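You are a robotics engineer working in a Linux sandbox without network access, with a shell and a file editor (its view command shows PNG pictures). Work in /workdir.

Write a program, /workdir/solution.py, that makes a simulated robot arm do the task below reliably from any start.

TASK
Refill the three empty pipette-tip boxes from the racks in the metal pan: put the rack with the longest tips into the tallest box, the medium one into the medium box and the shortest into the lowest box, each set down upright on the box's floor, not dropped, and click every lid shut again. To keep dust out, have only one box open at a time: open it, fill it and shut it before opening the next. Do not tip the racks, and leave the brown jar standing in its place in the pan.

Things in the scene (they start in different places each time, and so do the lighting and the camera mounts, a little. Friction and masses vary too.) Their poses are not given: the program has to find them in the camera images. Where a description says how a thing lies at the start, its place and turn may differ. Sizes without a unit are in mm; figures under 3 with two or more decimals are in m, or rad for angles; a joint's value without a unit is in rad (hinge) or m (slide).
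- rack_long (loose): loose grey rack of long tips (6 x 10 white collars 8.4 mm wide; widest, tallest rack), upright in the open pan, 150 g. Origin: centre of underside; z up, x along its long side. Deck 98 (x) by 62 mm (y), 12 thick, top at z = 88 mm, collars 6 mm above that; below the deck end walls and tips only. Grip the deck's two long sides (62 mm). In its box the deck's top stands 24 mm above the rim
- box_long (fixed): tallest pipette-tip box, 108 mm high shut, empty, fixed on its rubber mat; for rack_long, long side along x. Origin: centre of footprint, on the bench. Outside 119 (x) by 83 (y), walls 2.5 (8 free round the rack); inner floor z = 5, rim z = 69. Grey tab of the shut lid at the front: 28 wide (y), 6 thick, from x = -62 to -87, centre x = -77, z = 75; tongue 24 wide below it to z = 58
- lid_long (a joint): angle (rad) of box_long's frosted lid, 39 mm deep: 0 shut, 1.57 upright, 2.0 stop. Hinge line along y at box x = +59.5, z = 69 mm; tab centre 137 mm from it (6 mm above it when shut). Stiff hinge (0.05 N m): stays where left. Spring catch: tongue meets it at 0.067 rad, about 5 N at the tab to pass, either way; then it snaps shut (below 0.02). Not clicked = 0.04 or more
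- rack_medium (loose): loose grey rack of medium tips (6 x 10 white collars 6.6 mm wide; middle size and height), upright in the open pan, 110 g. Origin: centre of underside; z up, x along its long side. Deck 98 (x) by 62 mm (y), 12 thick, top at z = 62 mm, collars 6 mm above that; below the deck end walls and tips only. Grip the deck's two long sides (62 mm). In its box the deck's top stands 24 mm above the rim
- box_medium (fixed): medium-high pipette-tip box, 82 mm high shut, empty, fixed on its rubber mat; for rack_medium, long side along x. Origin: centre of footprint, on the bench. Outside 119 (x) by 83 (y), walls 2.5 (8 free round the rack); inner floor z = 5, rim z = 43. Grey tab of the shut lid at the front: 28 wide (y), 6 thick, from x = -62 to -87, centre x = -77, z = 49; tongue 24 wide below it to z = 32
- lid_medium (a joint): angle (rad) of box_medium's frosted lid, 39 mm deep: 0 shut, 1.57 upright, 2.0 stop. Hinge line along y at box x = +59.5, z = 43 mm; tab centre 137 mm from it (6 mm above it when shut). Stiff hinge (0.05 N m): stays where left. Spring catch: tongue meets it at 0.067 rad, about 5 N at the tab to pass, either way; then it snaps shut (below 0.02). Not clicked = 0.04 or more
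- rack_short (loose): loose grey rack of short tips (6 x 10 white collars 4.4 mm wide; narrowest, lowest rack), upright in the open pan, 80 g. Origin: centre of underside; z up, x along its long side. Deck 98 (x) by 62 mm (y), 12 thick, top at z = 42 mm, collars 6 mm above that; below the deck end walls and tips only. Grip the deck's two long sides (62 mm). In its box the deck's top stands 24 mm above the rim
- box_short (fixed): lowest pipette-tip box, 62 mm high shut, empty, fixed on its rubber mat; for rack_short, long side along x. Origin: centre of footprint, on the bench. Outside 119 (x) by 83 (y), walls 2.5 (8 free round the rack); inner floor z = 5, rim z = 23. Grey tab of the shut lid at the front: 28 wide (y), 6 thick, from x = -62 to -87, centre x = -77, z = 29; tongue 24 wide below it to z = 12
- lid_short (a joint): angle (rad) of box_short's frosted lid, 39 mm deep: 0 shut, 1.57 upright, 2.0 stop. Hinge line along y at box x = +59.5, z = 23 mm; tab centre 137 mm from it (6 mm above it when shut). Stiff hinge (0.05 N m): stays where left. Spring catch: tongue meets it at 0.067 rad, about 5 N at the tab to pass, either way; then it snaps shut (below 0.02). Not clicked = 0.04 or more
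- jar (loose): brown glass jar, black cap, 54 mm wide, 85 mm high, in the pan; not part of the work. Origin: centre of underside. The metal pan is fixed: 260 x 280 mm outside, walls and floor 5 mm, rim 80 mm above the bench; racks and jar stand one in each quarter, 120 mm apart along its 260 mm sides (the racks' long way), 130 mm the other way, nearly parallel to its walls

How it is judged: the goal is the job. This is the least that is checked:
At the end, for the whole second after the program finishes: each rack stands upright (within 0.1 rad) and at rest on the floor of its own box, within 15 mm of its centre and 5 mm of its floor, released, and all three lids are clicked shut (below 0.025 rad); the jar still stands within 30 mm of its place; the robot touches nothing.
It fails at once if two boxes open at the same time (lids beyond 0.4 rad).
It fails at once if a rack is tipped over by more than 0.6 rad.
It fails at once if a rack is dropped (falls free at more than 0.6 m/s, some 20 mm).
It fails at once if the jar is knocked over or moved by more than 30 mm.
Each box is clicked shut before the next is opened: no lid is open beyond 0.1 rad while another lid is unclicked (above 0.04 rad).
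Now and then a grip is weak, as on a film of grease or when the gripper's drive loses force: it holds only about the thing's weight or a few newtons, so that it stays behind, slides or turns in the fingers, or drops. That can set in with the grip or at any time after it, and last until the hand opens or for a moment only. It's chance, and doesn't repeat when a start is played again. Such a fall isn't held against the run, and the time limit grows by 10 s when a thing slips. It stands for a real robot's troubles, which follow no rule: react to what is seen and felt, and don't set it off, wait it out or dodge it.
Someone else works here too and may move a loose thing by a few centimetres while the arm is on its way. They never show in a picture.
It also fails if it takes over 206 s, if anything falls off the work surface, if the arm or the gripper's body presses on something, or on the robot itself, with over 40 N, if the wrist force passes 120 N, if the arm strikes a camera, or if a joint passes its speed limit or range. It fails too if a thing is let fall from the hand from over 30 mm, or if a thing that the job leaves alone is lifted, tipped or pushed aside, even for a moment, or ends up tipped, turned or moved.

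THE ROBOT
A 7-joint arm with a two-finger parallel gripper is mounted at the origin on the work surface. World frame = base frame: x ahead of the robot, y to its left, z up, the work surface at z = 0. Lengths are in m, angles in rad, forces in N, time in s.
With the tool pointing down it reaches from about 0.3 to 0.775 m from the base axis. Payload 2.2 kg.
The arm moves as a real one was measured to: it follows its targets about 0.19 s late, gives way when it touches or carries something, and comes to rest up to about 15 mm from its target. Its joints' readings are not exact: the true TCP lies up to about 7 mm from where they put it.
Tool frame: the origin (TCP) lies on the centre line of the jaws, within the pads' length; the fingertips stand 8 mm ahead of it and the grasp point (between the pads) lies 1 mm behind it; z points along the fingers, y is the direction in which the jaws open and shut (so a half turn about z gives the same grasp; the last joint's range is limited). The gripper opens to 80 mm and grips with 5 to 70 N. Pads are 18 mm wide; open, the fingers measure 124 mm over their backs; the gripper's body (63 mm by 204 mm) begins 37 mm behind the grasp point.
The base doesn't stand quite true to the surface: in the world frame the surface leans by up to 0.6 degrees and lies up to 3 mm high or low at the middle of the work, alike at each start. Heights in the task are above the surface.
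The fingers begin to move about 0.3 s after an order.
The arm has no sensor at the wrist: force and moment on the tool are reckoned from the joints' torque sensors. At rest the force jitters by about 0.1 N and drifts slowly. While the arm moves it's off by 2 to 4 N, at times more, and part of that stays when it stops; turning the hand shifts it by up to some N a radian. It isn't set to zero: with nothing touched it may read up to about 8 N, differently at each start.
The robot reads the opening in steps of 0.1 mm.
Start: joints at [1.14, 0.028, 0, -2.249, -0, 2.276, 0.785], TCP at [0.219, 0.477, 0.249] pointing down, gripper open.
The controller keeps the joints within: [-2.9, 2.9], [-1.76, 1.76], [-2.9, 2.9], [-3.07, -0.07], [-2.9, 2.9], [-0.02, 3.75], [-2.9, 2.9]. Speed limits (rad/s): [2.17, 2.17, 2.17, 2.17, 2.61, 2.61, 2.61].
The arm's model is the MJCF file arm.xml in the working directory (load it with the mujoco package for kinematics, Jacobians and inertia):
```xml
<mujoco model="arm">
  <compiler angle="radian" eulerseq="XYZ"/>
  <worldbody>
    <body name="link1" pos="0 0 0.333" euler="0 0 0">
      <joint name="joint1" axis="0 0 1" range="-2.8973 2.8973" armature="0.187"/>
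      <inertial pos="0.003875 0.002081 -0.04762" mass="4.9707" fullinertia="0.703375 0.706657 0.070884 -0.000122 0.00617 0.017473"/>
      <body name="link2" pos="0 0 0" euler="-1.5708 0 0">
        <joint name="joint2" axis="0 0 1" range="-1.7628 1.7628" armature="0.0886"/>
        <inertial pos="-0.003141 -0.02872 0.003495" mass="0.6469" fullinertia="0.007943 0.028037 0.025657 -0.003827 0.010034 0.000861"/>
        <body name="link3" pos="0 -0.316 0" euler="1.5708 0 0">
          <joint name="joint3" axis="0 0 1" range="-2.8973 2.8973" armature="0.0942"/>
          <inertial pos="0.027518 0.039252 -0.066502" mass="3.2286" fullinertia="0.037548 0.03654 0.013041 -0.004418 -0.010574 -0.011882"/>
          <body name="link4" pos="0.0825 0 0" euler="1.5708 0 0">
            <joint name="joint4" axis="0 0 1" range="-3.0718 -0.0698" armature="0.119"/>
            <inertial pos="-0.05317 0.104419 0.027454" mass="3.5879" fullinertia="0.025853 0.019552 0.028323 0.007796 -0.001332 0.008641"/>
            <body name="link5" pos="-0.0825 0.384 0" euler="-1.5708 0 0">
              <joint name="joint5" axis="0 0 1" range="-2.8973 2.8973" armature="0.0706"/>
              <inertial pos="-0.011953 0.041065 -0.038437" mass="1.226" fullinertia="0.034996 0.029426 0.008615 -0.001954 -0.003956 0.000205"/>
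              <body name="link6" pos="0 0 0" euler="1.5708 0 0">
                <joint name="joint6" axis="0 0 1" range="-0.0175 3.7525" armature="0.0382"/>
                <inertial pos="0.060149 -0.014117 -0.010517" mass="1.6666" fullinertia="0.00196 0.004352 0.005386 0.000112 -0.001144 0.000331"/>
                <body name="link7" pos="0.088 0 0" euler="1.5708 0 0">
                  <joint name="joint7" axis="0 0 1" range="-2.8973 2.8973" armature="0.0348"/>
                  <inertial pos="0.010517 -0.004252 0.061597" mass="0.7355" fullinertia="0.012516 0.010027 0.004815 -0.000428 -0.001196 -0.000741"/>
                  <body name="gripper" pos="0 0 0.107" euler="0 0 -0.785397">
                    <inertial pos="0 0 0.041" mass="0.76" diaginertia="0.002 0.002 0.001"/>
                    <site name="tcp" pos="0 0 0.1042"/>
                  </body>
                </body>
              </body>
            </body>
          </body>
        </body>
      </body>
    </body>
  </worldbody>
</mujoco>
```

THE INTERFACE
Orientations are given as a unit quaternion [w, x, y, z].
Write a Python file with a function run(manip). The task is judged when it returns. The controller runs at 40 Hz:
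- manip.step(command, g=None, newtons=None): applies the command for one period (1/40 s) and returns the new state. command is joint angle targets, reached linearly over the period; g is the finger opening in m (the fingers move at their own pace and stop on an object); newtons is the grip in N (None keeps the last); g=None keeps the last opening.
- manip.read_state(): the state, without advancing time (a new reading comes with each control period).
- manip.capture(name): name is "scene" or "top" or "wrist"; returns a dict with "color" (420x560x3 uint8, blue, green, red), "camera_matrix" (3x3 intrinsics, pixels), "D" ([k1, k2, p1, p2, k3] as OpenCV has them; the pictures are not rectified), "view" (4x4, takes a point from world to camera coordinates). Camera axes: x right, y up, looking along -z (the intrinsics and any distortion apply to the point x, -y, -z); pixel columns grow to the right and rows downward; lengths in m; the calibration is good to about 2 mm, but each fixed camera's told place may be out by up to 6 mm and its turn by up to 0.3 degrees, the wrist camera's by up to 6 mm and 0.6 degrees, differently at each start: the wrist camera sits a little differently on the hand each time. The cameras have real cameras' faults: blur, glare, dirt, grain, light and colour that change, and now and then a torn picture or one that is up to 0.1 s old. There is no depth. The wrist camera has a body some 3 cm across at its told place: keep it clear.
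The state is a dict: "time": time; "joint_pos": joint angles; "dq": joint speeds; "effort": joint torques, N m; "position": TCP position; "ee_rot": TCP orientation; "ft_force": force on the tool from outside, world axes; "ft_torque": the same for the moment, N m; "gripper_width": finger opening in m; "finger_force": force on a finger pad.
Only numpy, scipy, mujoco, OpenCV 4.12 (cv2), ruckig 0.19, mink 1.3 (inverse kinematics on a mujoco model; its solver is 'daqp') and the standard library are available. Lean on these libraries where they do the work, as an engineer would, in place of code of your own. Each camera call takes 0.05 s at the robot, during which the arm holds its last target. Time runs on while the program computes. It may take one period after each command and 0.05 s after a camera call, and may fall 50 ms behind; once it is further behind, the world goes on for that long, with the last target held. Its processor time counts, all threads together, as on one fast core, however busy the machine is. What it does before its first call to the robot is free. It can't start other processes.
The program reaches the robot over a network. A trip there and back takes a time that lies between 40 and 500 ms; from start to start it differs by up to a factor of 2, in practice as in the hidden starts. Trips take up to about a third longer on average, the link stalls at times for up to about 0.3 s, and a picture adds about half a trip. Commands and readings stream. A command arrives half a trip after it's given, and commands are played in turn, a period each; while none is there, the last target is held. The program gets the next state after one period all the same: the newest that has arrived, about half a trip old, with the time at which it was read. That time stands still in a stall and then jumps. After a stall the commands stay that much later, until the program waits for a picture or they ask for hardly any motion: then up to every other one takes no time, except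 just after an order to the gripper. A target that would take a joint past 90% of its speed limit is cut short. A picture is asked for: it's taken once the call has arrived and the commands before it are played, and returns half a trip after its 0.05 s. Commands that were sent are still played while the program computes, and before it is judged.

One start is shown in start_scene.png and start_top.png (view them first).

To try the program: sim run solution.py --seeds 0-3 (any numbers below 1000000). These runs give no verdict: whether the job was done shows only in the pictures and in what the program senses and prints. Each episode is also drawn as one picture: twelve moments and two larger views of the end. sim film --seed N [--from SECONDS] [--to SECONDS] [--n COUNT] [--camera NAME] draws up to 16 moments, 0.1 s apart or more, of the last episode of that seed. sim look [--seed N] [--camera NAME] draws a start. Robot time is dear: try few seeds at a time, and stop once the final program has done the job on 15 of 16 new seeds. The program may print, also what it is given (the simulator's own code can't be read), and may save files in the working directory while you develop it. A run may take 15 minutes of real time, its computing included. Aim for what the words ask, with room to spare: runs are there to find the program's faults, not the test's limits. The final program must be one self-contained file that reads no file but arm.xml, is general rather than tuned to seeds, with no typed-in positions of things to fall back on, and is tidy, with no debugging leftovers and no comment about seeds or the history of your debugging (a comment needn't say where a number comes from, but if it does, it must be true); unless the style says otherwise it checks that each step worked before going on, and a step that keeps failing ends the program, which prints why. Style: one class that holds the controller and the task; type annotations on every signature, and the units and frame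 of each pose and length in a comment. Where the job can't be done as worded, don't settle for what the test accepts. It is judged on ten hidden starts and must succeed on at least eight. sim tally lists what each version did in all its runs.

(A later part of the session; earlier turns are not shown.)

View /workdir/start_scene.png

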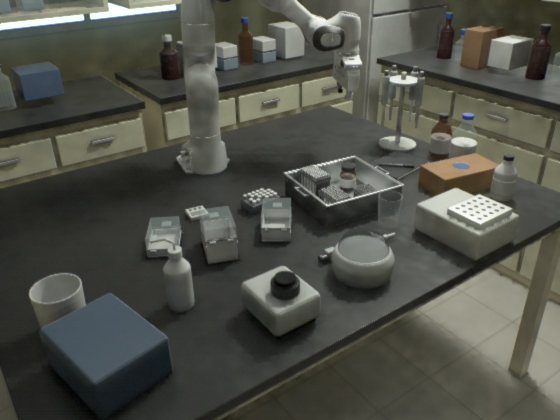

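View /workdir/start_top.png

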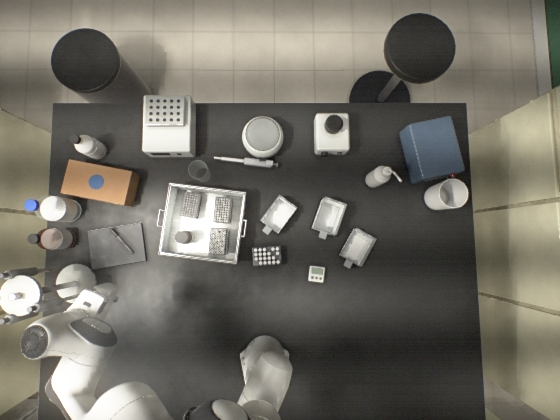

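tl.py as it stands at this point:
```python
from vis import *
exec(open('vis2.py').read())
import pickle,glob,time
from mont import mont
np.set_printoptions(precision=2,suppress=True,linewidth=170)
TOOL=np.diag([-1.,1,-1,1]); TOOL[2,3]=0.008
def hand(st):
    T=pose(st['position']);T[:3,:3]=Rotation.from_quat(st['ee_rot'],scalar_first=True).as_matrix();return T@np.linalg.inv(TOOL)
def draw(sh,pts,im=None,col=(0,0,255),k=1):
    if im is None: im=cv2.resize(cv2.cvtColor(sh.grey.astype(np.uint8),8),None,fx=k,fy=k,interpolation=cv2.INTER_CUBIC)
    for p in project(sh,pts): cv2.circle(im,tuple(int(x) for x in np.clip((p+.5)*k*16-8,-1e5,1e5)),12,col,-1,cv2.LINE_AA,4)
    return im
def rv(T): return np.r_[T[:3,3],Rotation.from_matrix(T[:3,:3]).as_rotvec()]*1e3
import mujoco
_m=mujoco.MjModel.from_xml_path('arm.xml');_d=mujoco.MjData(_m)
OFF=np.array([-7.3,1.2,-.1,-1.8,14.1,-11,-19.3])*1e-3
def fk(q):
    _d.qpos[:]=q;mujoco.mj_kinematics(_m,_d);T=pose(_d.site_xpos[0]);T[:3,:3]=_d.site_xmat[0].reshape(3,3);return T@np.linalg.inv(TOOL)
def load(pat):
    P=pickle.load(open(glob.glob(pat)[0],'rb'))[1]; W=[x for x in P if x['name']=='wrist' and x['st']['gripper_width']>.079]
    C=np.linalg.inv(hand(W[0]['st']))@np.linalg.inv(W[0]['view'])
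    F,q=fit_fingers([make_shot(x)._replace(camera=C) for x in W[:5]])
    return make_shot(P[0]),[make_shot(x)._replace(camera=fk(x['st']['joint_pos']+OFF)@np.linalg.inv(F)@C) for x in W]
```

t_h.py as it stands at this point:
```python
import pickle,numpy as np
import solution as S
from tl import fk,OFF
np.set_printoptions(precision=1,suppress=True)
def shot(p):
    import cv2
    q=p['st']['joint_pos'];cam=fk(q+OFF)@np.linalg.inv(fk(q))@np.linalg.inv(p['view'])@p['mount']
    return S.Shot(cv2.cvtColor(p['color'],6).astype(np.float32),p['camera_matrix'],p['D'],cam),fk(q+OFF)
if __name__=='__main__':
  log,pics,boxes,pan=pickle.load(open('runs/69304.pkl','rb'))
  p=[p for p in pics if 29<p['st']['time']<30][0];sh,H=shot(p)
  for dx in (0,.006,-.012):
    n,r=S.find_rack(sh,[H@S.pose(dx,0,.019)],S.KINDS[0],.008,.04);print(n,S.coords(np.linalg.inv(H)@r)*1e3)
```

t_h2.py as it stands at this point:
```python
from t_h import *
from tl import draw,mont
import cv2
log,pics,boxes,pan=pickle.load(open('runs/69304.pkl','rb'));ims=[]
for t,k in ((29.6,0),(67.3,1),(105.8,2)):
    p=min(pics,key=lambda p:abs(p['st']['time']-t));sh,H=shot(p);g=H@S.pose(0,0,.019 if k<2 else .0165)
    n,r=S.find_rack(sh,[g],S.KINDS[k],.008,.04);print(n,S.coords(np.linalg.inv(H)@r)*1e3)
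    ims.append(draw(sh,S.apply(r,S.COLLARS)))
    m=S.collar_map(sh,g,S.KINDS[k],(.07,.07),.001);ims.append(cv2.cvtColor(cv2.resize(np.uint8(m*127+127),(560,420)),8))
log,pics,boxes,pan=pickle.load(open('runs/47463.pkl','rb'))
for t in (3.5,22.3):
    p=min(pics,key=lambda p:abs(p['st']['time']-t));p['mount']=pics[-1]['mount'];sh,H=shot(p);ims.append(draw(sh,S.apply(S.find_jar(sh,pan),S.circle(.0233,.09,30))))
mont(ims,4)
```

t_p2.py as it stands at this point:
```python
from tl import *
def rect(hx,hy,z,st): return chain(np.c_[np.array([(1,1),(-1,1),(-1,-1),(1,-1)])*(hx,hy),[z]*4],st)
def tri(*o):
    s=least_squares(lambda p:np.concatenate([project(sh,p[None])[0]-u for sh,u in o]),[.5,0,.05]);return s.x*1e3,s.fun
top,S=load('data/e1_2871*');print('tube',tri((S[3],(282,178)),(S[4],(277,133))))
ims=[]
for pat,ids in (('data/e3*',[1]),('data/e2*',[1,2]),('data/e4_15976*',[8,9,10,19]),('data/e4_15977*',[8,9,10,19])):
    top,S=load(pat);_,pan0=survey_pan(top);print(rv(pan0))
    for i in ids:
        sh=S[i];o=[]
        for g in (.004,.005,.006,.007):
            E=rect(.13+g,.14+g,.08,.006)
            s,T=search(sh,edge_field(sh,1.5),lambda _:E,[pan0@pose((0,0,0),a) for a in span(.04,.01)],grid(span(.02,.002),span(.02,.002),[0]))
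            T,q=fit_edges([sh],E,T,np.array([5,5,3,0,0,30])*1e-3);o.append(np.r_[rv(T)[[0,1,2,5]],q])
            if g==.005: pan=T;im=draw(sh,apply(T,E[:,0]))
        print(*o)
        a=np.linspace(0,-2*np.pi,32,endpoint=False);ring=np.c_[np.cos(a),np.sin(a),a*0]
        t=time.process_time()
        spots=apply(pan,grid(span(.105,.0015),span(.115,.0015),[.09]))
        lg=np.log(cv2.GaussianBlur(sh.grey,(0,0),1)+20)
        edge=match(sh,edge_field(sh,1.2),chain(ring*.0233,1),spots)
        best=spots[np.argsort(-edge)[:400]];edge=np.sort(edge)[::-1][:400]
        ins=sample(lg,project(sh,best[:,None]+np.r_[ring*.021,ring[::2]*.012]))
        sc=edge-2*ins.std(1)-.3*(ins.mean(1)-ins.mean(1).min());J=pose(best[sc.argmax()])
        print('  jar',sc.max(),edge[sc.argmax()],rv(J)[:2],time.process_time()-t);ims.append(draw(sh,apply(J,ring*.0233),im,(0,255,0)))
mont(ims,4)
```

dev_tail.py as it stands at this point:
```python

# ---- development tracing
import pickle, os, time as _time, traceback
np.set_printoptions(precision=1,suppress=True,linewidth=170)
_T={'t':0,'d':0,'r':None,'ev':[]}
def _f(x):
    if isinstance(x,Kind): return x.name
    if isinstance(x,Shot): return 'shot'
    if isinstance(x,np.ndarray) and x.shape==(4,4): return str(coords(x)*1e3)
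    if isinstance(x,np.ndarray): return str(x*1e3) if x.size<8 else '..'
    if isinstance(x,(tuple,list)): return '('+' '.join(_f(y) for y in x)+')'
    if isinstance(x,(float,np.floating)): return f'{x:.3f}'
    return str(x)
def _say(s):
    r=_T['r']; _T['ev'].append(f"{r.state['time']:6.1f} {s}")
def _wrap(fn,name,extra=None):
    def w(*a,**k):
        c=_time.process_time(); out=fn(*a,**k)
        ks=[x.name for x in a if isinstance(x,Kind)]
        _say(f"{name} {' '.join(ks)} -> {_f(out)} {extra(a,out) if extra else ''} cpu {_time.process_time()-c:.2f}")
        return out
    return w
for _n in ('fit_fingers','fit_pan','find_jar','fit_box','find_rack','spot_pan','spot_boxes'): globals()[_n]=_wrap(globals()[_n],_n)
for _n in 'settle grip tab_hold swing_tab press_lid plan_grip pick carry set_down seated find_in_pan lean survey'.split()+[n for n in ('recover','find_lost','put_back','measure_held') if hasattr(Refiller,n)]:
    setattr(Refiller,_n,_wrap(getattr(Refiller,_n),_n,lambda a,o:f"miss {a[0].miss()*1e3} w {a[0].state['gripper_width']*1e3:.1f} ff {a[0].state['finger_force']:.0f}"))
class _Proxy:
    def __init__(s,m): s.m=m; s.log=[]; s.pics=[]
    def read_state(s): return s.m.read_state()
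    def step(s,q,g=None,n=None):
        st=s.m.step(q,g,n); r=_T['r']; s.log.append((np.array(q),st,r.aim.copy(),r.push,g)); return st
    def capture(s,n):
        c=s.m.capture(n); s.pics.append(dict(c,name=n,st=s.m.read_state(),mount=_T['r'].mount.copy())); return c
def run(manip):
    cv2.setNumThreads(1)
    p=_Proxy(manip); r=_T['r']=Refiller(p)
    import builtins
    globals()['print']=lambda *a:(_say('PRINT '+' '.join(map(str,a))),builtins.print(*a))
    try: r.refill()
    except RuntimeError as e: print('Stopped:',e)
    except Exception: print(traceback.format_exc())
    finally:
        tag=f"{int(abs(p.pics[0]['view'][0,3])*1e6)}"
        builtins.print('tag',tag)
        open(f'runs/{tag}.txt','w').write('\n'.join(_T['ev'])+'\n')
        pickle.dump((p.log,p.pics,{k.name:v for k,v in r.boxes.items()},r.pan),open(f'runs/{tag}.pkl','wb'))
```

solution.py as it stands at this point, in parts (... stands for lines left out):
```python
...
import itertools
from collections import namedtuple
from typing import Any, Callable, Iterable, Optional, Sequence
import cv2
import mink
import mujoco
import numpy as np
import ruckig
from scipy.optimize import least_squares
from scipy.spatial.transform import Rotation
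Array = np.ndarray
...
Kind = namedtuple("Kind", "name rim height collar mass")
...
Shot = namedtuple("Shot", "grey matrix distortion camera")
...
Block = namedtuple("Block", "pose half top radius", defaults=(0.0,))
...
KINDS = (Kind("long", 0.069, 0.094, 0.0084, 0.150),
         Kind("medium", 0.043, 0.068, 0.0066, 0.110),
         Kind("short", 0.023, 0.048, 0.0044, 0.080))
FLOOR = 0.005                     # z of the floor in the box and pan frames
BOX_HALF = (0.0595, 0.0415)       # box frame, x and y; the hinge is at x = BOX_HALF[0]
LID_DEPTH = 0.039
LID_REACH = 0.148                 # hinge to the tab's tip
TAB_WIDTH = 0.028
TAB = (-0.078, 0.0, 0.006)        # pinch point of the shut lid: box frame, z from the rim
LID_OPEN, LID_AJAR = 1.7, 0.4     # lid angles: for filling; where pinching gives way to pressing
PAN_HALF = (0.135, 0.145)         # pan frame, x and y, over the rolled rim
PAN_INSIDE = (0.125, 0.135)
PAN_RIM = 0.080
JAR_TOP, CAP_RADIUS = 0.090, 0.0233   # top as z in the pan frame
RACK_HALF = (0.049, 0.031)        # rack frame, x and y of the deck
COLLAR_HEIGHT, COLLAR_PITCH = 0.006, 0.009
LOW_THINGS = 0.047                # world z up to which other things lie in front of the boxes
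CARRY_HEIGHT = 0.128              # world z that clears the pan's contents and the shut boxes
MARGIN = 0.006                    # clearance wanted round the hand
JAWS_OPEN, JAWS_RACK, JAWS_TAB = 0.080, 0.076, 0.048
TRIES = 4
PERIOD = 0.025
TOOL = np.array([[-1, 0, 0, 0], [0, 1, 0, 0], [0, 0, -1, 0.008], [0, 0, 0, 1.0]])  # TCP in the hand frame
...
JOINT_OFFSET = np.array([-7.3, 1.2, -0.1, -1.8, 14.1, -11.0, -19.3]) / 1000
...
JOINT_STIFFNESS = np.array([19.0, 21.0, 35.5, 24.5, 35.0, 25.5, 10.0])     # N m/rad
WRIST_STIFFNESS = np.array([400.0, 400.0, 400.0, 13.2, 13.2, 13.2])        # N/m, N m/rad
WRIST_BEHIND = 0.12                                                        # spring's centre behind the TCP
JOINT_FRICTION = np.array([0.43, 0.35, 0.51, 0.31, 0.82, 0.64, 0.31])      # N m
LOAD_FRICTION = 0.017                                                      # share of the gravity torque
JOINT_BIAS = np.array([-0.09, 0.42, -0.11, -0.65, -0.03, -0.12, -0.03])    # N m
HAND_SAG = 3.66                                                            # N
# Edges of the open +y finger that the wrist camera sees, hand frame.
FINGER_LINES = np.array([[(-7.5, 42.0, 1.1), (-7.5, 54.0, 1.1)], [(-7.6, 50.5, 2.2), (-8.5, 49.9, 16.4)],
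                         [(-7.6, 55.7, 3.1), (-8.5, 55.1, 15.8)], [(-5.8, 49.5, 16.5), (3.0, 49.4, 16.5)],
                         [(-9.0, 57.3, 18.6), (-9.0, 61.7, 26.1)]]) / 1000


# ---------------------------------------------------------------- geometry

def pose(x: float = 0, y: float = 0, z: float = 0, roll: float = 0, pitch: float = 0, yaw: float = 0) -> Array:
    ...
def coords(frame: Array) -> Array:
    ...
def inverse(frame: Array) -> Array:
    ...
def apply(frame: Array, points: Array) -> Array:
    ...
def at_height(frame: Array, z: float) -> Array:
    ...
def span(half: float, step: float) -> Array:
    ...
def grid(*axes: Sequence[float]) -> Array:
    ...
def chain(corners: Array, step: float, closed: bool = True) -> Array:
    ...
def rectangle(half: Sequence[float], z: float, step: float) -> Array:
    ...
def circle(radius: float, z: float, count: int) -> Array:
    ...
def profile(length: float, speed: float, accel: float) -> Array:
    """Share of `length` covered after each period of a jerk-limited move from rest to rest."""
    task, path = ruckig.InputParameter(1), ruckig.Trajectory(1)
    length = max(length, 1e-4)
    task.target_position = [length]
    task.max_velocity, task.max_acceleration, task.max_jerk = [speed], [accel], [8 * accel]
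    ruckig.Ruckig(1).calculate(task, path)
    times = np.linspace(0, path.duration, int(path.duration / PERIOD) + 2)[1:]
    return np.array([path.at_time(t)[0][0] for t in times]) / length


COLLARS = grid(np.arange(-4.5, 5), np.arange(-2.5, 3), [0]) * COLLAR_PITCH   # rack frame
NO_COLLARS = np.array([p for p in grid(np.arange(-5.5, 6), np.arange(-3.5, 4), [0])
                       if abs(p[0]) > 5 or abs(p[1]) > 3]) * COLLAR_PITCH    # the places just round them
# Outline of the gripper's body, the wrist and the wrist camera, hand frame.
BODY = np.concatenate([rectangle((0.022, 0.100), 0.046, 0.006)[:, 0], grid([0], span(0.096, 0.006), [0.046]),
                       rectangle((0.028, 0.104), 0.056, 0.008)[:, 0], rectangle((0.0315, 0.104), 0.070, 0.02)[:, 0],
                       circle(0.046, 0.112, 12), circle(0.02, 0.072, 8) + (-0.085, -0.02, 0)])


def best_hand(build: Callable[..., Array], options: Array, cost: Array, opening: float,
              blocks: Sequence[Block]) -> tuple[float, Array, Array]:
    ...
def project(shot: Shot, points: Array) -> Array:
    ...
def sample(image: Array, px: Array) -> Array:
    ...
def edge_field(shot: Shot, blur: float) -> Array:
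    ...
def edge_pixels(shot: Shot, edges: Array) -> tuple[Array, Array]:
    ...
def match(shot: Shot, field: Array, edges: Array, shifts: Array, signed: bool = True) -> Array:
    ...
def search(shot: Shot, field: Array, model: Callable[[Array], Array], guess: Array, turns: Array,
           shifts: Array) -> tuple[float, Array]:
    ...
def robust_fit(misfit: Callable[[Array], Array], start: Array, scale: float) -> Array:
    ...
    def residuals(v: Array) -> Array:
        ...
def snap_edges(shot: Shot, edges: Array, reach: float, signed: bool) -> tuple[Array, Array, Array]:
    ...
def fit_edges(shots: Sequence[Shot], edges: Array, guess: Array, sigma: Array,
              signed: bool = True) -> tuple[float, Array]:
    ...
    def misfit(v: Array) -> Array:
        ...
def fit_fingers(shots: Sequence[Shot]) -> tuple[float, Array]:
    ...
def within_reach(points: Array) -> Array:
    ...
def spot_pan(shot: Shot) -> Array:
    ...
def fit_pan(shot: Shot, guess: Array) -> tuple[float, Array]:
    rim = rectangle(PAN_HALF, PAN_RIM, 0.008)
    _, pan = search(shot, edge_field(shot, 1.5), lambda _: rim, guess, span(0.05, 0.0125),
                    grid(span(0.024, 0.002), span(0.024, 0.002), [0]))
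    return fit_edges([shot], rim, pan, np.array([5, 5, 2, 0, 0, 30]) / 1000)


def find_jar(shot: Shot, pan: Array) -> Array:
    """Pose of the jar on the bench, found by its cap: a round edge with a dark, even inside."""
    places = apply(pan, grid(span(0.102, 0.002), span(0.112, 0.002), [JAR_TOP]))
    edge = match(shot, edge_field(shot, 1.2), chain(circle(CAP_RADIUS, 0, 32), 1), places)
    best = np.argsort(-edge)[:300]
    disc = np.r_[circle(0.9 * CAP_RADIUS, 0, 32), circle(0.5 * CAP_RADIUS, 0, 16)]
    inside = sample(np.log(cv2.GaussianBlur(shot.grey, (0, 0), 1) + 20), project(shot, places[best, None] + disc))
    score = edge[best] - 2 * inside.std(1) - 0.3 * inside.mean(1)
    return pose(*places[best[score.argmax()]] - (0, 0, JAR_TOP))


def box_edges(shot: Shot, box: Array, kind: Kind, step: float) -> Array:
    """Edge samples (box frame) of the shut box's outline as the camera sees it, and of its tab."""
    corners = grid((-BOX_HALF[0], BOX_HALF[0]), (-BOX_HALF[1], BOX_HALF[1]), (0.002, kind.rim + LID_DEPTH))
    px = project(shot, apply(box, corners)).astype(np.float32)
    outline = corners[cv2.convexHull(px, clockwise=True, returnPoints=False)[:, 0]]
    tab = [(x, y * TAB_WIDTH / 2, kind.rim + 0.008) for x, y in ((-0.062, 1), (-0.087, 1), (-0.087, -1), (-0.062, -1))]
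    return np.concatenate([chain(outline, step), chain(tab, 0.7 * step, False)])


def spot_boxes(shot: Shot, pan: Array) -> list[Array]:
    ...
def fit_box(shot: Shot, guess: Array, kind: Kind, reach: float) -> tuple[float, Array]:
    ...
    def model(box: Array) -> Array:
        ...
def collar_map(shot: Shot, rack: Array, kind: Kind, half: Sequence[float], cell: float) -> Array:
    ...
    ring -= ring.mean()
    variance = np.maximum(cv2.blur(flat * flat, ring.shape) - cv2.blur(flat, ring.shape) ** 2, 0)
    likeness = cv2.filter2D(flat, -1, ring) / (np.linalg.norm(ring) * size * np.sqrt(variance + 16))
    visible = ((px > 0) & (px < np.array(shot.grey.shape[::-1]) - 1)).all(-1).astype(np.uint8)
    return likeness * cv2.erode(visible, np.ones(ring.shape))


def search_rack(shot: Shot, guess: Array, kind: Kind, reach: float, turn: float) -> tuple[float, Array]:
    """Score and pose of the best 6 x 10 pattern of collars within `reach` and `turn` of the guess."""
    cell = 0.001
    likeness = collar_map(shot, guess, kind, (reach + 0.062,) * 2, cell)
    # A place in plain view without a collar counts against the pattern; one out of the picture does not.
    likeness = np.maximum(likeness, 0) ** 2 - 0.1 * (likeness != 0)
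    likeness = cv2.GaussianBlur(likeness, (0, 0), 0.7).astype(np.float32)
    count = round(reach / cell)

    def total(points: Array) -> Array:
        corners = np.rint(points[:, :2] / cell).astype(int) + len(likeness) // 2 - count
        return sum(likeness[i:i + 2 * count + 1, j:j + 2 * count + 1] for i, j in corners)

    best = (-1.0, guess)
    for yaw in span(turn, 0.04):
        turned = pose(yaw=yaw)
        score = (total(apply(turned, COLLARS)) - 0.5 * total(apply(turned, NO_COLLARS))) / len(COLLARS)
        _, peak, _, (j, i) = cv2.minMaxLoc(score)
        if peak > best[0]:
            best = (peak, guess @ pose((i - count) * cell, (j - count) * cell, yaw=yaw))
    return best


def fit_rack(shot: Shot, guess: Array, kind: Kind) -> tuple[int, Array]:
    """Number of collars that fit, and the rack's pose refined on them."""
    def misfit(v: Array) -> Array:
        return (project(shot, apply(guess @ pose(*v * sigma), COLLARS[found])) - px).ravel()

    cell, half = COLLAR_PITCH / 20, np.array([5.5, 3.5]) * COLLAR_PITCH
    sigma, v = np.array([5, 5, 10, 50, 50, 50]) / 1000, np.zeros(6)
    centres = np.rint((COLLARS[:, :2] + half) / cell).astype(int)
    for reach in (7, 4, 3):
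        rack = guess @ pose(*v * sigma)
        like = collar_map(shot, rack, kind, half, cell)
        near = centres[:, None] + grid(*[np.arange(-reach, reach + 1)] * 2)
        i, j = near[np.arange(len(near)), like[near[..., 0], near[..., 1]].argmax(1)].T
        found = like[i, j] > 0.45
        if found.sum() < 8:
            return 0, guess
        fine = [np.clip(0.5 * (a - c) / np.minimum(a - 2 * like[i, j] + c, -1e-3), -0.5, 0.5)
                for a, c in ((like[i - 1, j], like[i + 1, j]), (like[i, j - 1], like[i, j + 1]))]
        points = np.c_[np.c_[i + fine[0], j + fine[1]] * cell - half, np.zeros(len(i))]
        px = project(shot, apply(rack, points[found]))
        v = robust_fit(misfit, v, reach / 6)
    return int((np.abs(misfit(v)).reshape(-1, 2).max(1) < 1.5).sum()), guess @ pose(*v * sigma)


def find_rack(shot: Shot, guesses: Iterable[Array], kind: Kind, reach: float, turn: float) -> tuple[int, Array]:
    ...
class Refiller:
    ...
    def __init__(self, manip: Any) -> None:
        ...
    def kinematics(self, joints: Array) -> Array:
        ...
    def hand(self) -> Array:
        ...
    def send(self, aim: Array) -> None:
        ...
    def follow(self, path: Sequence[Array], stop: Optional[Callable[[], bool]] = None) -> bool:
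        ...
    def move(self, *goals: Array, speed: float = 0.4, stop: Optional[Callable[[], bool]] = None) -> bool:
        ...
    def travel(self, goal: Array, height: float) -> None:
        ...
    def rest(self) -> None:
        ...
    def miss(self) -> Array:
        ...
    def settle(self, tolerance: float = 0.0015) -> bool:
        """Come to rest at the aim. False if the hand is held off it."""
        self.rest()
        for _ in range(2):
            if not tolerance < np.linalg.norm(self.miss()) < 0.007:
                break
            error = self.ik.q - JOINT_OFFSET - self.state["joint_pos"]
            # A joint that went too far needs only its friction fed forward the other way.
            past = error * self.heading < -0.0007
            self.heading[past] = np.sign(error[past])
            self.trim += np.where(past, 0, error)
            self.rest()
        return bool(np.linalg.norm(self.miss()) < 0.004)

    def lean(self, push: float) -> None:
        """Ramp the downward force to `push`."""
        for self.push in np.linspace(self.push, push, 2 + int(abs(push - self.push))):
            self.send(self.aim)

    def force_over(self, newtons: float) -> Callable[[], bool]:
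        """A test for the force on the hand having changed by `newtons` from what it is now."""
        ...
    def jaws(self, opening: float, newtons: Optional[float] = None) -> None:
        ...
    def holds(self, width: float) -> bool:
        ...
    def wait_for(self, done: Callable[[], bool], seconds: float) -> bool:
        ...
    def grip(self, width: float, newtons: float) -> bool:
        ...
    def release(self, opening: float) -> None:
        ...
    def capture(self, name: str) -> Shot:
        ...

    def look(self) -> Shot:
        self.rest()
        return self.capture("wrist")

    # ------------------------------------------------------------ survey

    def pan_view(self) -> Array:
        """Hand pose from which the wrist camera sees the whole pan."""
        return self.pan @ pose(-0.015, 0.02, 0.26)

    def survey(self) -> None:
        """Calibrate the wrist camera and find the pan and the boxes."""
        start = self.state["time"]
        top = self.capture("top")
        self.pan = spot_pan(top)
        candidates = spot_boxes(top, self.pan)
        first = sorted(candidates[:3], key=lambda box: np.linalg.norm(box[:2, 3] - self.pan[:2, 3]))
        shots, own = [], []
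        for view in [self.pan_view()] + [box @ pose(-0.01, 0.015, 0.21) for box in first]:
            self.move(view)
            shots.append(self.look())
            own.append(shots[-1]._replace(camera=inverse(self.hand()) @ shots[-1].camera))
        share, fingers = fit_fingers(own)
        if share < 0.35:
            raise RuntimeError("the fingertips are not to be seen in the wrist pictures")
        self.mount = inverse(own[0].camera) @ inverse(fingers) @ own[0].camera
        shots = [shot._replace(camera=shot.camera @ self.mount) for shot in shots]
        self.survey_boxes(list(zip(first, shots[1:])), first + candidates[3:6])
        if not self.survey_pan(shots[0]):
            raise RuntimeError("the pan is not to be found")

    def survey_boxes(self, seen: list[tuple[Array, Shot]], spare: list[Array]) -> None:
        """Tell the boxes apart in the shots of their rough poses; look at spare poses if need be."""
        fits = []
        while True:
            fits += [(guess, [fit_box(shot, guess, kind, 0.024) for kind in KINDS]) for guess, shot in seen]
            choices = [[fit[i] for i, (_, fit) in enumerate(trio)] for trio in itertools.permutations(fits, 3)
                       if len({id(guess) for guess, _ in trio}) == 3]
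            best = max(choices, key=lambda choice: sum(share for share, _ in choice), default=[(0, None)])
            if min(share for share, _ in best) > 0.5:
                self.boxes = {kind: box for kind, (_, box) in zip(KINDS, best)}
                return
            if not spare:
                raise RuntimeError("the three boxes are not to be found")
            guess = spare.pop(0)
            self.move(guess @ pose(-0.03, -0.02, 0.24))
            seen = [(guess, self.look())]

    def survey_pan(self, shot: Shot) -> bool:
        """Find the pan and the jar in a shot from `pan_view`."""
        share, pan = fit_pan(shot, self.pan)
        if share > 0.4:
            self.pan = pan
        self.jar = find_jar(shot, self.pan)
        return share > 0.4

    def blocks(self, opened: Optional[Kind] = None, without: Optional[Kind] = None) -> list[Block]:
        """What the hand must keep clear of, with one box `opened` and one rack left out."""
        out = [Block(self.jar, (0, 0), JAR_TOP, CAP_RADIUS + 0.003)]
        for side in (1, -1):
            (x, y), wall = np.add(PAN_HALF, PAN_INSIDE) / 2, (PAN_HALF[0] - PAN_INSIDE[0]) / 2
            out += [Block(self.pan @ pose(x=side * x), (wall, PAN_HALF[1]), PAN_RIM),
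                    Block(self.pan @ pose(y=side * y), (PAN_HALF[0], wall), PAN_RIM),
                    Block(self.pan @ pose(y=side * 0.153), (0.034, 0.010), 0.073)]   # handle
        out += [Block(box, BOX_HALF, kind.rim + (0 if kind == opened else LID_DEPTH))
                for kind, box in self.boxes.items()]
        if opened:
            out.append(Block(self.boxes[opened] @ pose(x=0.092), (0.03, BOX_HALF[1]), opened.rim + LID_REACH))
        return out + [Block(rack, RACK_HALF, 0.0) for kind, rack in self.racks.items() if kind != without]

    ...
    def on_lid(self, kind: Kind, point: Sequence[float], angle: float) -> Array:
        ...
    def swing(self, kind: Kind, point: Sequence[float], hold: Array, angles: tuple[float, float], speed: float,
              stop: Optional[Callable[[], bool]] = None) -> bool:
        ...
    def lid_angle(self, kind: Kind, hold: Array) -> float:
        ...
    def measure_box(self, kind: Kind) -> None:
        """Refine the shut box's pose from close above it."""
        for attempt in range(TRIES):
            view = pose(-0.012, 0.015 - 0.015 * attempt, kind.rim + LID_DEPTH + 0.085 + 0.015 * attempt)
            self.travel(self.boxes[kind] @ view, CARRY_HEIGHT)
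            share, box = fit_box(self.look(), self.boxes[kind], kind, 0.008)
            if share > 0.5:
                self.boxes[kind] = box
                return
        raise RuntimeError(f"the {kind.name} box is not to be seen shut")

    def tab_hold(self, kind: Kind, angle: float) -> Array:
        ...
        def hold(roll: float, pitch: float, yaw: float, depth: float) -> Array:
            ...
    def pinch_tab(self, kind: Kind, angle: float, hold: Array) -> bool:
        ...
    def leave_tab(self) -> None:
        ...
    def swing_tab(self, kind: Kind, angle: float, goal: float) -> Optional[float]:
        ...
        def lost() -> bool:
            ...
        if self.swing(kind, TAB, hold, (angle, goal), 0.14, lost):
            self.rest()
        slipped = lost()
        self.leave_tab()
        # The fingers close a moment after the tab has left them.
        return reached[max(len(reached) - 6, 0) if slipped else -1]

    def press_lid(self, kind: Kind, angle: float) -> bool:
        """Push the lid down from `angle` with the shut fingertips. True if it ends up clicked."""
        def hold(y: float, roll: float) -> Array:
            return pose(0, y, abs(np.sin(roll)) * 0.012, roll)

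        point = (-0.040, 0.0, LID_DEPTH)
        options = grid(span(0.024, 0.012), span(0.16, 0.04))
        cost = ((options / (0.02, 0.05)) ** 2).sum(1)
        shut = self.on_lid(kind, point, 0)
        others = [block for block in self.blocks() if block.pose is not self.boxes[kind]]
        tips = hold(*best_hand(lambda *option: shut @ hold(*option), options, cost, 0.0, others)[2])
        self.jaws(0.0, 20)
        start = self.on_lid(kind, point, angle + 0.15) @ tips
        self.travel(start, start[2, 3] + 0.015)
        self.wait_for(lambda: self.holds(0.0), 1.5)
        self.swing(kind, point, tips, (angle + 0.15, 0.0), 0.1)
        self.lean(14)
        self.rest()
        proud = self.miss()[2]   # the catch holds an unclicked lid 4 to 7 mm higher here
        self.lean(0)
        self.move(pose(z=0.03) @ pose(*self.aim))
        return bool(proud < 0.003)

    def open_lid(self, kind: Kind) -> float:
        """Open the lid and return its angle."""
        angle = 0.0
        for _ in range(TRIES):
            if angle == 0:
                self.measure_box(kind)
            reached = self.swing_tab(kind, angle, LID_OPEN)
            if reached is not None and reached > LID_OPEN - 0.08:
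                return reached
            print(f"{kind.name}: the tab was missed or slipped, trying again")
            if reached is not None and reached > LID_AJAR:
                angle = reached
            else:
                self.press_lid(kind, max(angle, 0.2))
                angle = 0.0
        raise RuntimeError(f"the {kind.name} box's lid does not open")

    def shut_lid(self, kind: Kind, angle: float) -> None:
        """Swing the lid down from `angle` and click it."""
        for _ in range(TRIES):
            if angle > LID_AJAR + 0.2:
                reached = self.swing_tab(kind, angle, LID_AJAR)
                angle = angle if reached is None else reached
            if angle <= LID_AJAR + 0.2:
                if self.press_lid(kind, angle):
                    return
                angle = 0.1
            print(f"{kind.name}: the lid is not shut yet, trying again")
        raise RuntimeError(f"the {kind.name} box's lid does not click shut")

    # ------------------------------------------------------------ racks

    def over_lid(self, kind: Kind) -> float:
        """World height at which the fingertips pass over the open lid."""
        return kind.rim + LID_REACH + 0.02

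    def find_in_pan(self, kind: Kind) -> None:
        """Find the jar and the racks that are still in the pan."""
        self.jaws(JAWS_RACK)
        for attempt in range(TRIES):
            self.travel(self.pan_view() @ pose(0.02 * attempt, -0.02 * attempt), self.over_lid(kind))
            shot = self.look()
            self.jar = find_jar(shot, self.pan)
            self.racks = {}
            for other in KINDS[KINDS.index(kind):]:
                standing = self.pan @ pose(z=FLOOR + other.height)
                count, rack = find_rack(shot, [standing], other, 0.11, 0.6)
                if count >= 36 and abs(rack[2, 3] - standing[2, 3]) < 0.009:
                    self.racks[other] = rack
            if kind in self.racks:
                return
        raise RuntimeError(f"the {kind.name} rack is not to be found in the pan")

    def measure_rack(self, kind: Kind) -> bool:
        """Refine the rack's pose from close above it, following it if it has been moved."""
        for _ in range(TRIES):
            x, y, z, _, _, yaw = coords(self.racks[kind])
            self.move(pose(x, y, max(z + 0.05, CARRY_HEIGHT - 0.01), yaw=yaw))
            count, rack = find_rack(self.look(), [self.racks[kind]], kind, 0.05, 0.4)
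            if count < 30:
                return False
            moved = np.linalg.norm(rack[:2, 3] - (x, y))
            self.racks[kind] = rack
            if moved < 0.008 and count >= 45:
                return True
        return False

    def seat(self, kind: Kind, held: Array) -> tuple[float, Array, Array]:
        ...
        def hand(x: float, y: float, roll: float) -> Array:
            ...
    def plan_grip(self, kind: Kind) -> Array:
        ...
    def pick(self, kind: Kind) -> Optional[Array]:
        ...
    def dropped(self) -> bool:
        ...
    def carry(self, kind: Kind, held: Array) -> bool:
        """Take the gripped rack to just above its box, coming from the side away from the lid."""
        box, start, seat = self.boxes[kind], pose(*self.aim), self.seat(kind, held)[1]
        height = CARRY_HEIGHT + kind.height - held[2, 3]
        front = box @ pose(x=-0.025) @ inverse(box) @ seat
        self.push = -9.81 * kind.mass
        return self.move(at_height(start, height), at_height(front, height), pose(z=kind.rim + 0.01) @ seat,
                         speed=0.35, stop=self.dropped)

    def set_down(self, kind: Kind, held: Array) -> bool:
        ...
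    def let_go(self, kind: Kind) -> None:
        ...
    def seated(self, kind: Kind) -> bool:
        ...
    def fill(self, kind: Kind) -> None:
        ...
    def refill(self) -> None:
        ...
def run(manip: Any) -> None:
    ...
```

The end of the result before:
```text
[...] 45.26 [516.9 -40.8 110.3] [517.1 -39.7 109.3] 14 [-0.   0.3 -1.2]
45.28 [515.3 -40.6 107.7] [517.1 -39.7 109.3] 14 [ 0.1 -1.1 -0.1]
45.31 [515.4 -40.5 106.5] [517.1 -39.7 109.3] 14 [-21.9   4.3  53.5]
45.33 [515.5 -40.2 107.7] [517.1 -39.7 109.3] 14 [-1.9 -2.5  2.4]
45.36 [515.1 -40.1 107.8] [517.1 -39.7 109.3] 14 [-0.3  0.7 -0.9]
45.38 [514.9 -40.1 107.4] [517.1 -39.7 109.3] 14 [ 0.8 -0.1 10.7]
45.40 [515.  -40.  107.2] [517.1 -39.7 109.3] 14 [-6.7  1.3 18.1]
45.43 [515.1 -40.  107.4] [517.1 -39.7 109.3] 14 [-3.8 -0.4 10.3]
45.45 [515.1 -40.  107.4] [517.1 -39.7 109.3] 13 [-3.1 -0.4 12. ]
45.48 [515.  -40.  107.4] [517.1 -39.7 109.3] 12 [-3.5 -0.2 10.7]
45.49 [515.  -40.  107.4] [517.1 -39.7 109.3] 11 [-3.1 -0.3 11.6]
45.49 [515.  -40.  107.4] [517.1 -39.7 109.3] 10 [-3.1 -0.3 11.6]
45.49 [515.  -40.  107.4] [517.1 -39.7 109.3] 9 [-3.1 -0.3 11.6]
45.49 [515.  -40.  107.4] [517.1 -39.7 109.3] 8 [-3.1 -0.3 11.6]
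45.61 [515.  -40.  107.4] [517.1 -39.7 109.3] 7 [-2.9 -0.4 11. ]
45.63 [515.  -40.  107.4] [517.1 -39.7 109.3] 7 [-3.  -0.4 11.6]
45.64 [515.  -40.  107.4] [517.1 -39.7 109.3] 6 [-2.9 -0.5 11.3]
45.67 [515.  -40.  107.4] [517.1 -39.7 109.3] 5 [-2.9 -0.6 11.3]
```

```bash
cd /workdir; python - <<'E'
s=open('solution.py').read()
def rep(a,b):
    global s
    assert s.count(a)==1,(s.count(a),a); s=s.replace(a,b)
def between(a,b,new):
    global s
    i=s.index(a);j=s.index(b,i);s=s[:i]+new+s[j:]
between("FINGER_LINES = ","\n\n\n# ---",'''FINGER_LINES = np.array([[(-7.1, 42.0, 0.1), (-7.1, 54.0, 0.1)], [(-7.2, 50.5, 1.2), (-8.1, 49.9, 15.4)],
                         [(-7.2, 55.7, 2.1), (-8.1, 55.1, 14.8)], [(-5.4, 49.5, 15.5), (3.4, 49.4, 15.5)],
                         [(-8.6, 57.3, 17.6), (-8.6, 61.7, 25.1)]]) / 1000''')
between("NO_COLLARS = ","# Outline of the grip","")
between("def search_rack(","def fit_rack(",'''def search_rack(shot: Shot, guess: Array, kind: Kind, reach: float, turn: float) -> tuple[float, Array]:
    """Score and pose of the best 6 x 10 pattern of collars within `reach` and `turn` of the guess."""
    cell, count = 0.001, round(reach / 0.001)
    likeness = collar_map(shot, guess, kind, (reach + 0.052,) * 2, cell)
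    # A collar stands out from its surroundings both ways, a straight edge only one way.
    sides = [(np.roll(likeness, 4, axis) + np.roll(likeness, -4, axis)) / 2 for axis in (0, 1)]
    spots = np.clip(np.minimum(likeness, likeness - np.maximum(*sides)), 0, 0.7)
    # A place in plain view without a collar counts against the pattern; one out of the picture does not.
    spots = cv2.GaussianBlur((spots - 0.25 * (likeness != 0)).astype(np.float32), (0, 0), 0.6)
    best = (-1.0, guess)
    for yaw in span(turn, 0.04):
        corners = np.rint(apply(pose(yaw=yaw), COLLARS)[:, :2] / cell).astype(int) + len(spots) // 2 - count
        score = sum(spots[i:i + 2 * count + 1, j:j + 2 * count + 1] for i, j in corners) / len(COLLARS)
        _, peak, _, (j, i) = cv2.minMaxLoc(score)
        if peak > best[0]:
            best = (peak, guess @ pose((i - count) * cell, (j - count) * cell, yaw=yaw))
    return best


''')
between("def find_jar(","def box_edges(",'''def find_jar(shot: Shot, guess: Array) -> Array:
    """Pose of the jar on the bench near the guess, found by its cap: a round edge with an even inside."""
    places = apply(guess, grid(span(0.018, 0.001), span(0.018, 0.001), [JAR_TOP]))
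    edge = match(shot, edge_field(shot, 1.2), chain(circle(CAP_RADIUS, 0, 48), 1), places, False)
    inside = match(shot, edge_field(shot, 1.2), chain(circle(0.8 * CAP_RADIUS, 0, 48), 1), places, False)
    return pose(*places[(edge - inside).argmax()] - (0, 0, JAR_TOP))


''')
rep("RACK_HALF = (","QUARTER = (0.060, 0.065)           # pan frame, x and y of the places of the racks and the jar\nRACK_HALF = (")
between("        if not self.survey_pan(shots[0]):","    def survey_boxes(","        self.survey_pan(shots[0])\n\n")
between("    def survey_pan(","    def blocks(",'''    def survey_pan(self, shot: Shot) -> None:
        """Find the pan, the racks and, in the quarter they leave, the jar; begin with a shot from `pan_view`."""
        for attempt in range(1, TRIES + 1):
            share, pan = fit_pan(shot, self.pan)
            if share > 0.35:
                self.pan = pan
                self.spot_racks(shot, KINDS)
            if len(self.racks) == len(KINDS):
                quarters = [self.pan @ pose(x, y) for x, y in grid((1, -1), (1, -1)) * QUARTER]
                free = max(quarters, key=lambda q: min(np.linalg.norm(q[:2, 3] - rack[:2, 3])
                                                       for rack in self.racks.values()))
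                self.jar = find_jar(shot, free)
                return
            self.move(self.pan_view(attempt))
            shot = self.look()
        raise RuntimeError("the pan with its three racks is not to be found")

    def spot_racks(self, shot: Shot, kinds: Sequence[Kind]) -> list[Kind]:
        """Look for the racks in a shot from `pan_view`; return those that were found."""
        found = []
        for kind in kinds:
            standing = self.pan @ pose(z=FLOOR + kind.height)
            count, rack = find_rack(shot, [standing], kind, 0.11, 0.6)
            if count >= 36 and abs(rack[2, 3] - standing[2, 3]) < 0.009:
                self.racks[kind] = rack
                found.append(kind)
        return found

''')
between("    def pan_view(","    def survey(",'''    def pan_view(self, attempt: int = 0) -> Array:
        """Hand pose from which the wrist camera sees the whole pan, a little different for each attempt."""
        return self.pan @ pose(-0.015, 0.02 + 0.015 * attempt * (-1) ** attempt, 0.26 + 0.015 * attempt)

''')
between("    def find_in_pan(","    def measure_rack(",'''    def find_in_pan(self, kind: Kind) -> None:
        """Find the racks that are still in the pan, `kind` at least."""
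        self.jaws(JAWS_RACK)
        for attempt in range(TRIES):
            self.travel(self.pan_view(attempt), self.over_lid(kind))
            if kind in self.spot_racks(self.look(), list(self.racks)):
                return
        raise RuntimeError(f"the {kind.name} rack is not to be found in the pan")

''')
between("        self.lean(14)","    def open_lid(",'''        self.rest()
        caught = self.miss()[2]   # the catch holds an unclicked lid about 6 mm high here
        while self.push < newtons and self.miss()[2] > caught - 0.004:
            self.lean(self.push + 0.7)
        self.rest()
        clicked = self.miss()[2] < max(caught - 0.004, 0.0015)
        self.lean(0)
        self.move(pose(z=0.03) @ pose(*self.aim))
        return bool(clicked)

''')
rep('''    def press_lid(self, kind: Kind, angle: float) -> bool:
        """Push the lid down from `angle` with the shut fingertips. True if it ends up clicked."""''','''    def press_lid(self, kind: Kind, angle: float, newtons: float) -> bool:
        """Push the lid down from `angle` with the shut fingertips and up to `newtons`. True if it is clicked."""''')
rep("point = (-0.040, 0.0, LID_DEPTH)","point = (-0.046, 0.0, LID_DEPTH)")
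rep("self.press_lid(kind, max(angle, 0.2))","self.press_lid(kind, max(angle, 0.2), 25)")
rep('''        for _ in range(TRIES):
            if angle > LID_AJAR + 0.2:''','''        for attempt in range(TRIES):
            if angle > LID_AJAR + 0.2:''')
rep("if self.press_lid(kind, angle):","if self.press_lid(kind, angle, 30 + 3 * attempt):")
rep("np.linspace(self.push, push, 2 + int(abs(push - self.push)))","np.linspace(self.push, push, 2 + int(abs(push - self.push) / 1.5))[1:]")
rep("self.push = -9.81 * kind.mass","self.push = -9.81 * kind.mass")
open('solution.py','w').write(s)
E
sed -i "s/find_in_pan lean survey/find_in_pan survey/" dev_tail.py
cat > t_h3.py <<'E'
from t_h import *
from tl import draw,mont,load
import cv2
log,pics,boxes,pan=pickle.load(open('runs/69304.pkl','rb'));ims=[]
for t,k in ((29.6,0),(67.3,1),(105.8,2)):
    p=min(pics,key=lambda p:abs(p['st']['time']-t));sh,H=shot(p);g=H@S.pose(0,0,.019 if k<2 else .0165)
    n,r=S.find_rack(sh,[g],S.KINDS[k],.008,.04);print(n,S.coords(np.linalg.inv(H)@r)*1e3,[round(S.search_rack(sh,r@S.pose(d),S.KINDS[k],.001,0)[0]*60,1) for d in (-.009,0,.009)])
V=[]
log,pics,boxes,pan=pickle.load(open('runs/47463.pkl','rb'))
for t in (3.5,22.3):
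    p=min(pics,key=lambda p:abs(p['st']['time']-t));p['mount']=pics[-1]['mount'];V.append((shot(p)[0],pan))
for pat,ids in (('data/e3*',[1]),('data/e1_2871*',[1]),('data/e2*',[1,2]),('data/e4_15976*',[8,9,19]),('data/e4_15977*',[8,9,19])):
    top,W=load(pat);pan=S.spot_pan(top)
    V+=[(W[i],S.fit_pan(W[i],pan)[1]) for i in ids]
for sh,pan in V:
    im=None;R=[]
    for k,col in zip(S.KINDS,[(0,0,255),(0,200,0),(255,0,0)]):
        g=pan@S.pose(z=.005+k.height);n,r=S.find_rack(sh,[g],k,.11,.6);im=draw(sh,S.apply(r,S.COLLARS),im,col);R.append(r)
        print(n,round(S.search_rack(sh,g,k,.11,.6)[0],2),(S.coords(np.linalg.inv(g)@r)*1e3)[:3],end='  ')
    q=max([pan@S.pose(x,y) for x,y in S.grid((1,-1),(1,-1))*S.QUARTER],key=lambda q:min(np.linalg.norm(q[:2,3]-r[:2,3]) for r in R))
    j=S.find_jar(sh,q);print((np.linalg.inv(pan)@j)[:2,3]*1e3);ims.append(draw(sh,S.apply(j,S.circle(.0233,.09,30)),im,(0,255,255)))
mont(ims,4)
E
python t_h3.py
```

View /workdir/m.png

```text
30 [-0.7 -0.1 18.7 -2.9  1.3  0.3] [7.3, 7.4, 5.8]
30 [-0.4  0.1 19.2 -1.6 -0.1  1.4] [0.5, 1.2, 1.1]
30 [-0.2 -0.2 16.  26.   1.9 -0.6] [2.5, 4.5, 3.5]
60 0.27 [-64.2  66.    1.9]  60 0.18 [-66.9 -65.8   1.7]  60 0.31 [ 54.8 -63.5   3.3]  [61. 61.]
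60 0.28 [-64.2  66.1   1.8]  60 0.17 [-66.9 -65.8   1.7]  60 0.3 [ 54.8 -63.5   3.2]  [61. 61.]
60 0.35 [-58.5  60.    0.6]  60 0.05 [ 61.2 -63.8   2.4]  60 0.23 [58.9 70.7  1.6]  [-59. -59.]
60 0.29 [-57.6  59.3   0.4]  0 -0.09 [153.7  80.   -9.9]  54 0.01 [58.5 69.2  3.5]  [ 77. -61.]
60 0.29 [ 57.1 -65.6   2.1]  60 0.27 [54.6 70.2  2.1]  60 0.35 [-65.2 -66.6   0.9]  [-61.  70.]
60 0.29 [ 57.1 -65.3   2. ]  60 0.26 [54.3 70.4  2.6]  60 0.39 [-65.3 -66.2   1. ]  [-61.  70.]
60 0.29 [-63.1 -66.    0.4]  60 0.18 [-62.6  68.3   0.1]  60 0.17 [58.9 59.2  1.1]  [ 56. -66.]
60 0.29 [-63.1 -65.7   0.2]  60 0.18 [-62.5  68.5   0.1]  60 0.19 [58.5 59.3  1.2]  [ 56. -66.]
60 0.32 [-62.9 -64.7   1. ]  60 0.25 [-62.3  69.7   1. ]  60 0.34 [58.9 60.6  2.5]  [ 58. -66.]
60 0.32 [55.8 64.8  2.6]  60 0.22 [-62.6  65.3   1.7]  60 0.35 [ 61.1 -64.6   2.3]  [-62. -64.]
60 0.34 [56.  66.3  1.4]  60 0.25 [-62.6  66.2   0.9]  60 0.37 [ 61.4 -62.9   1.6]  [-62. -63.]
60 0.3 [56.1 66.4  3.1]  60 0.27 [-62.2  66.2   2.1]  60 0.38 [ 62.4 -62.6   2.4]  [-61. -63.]
```

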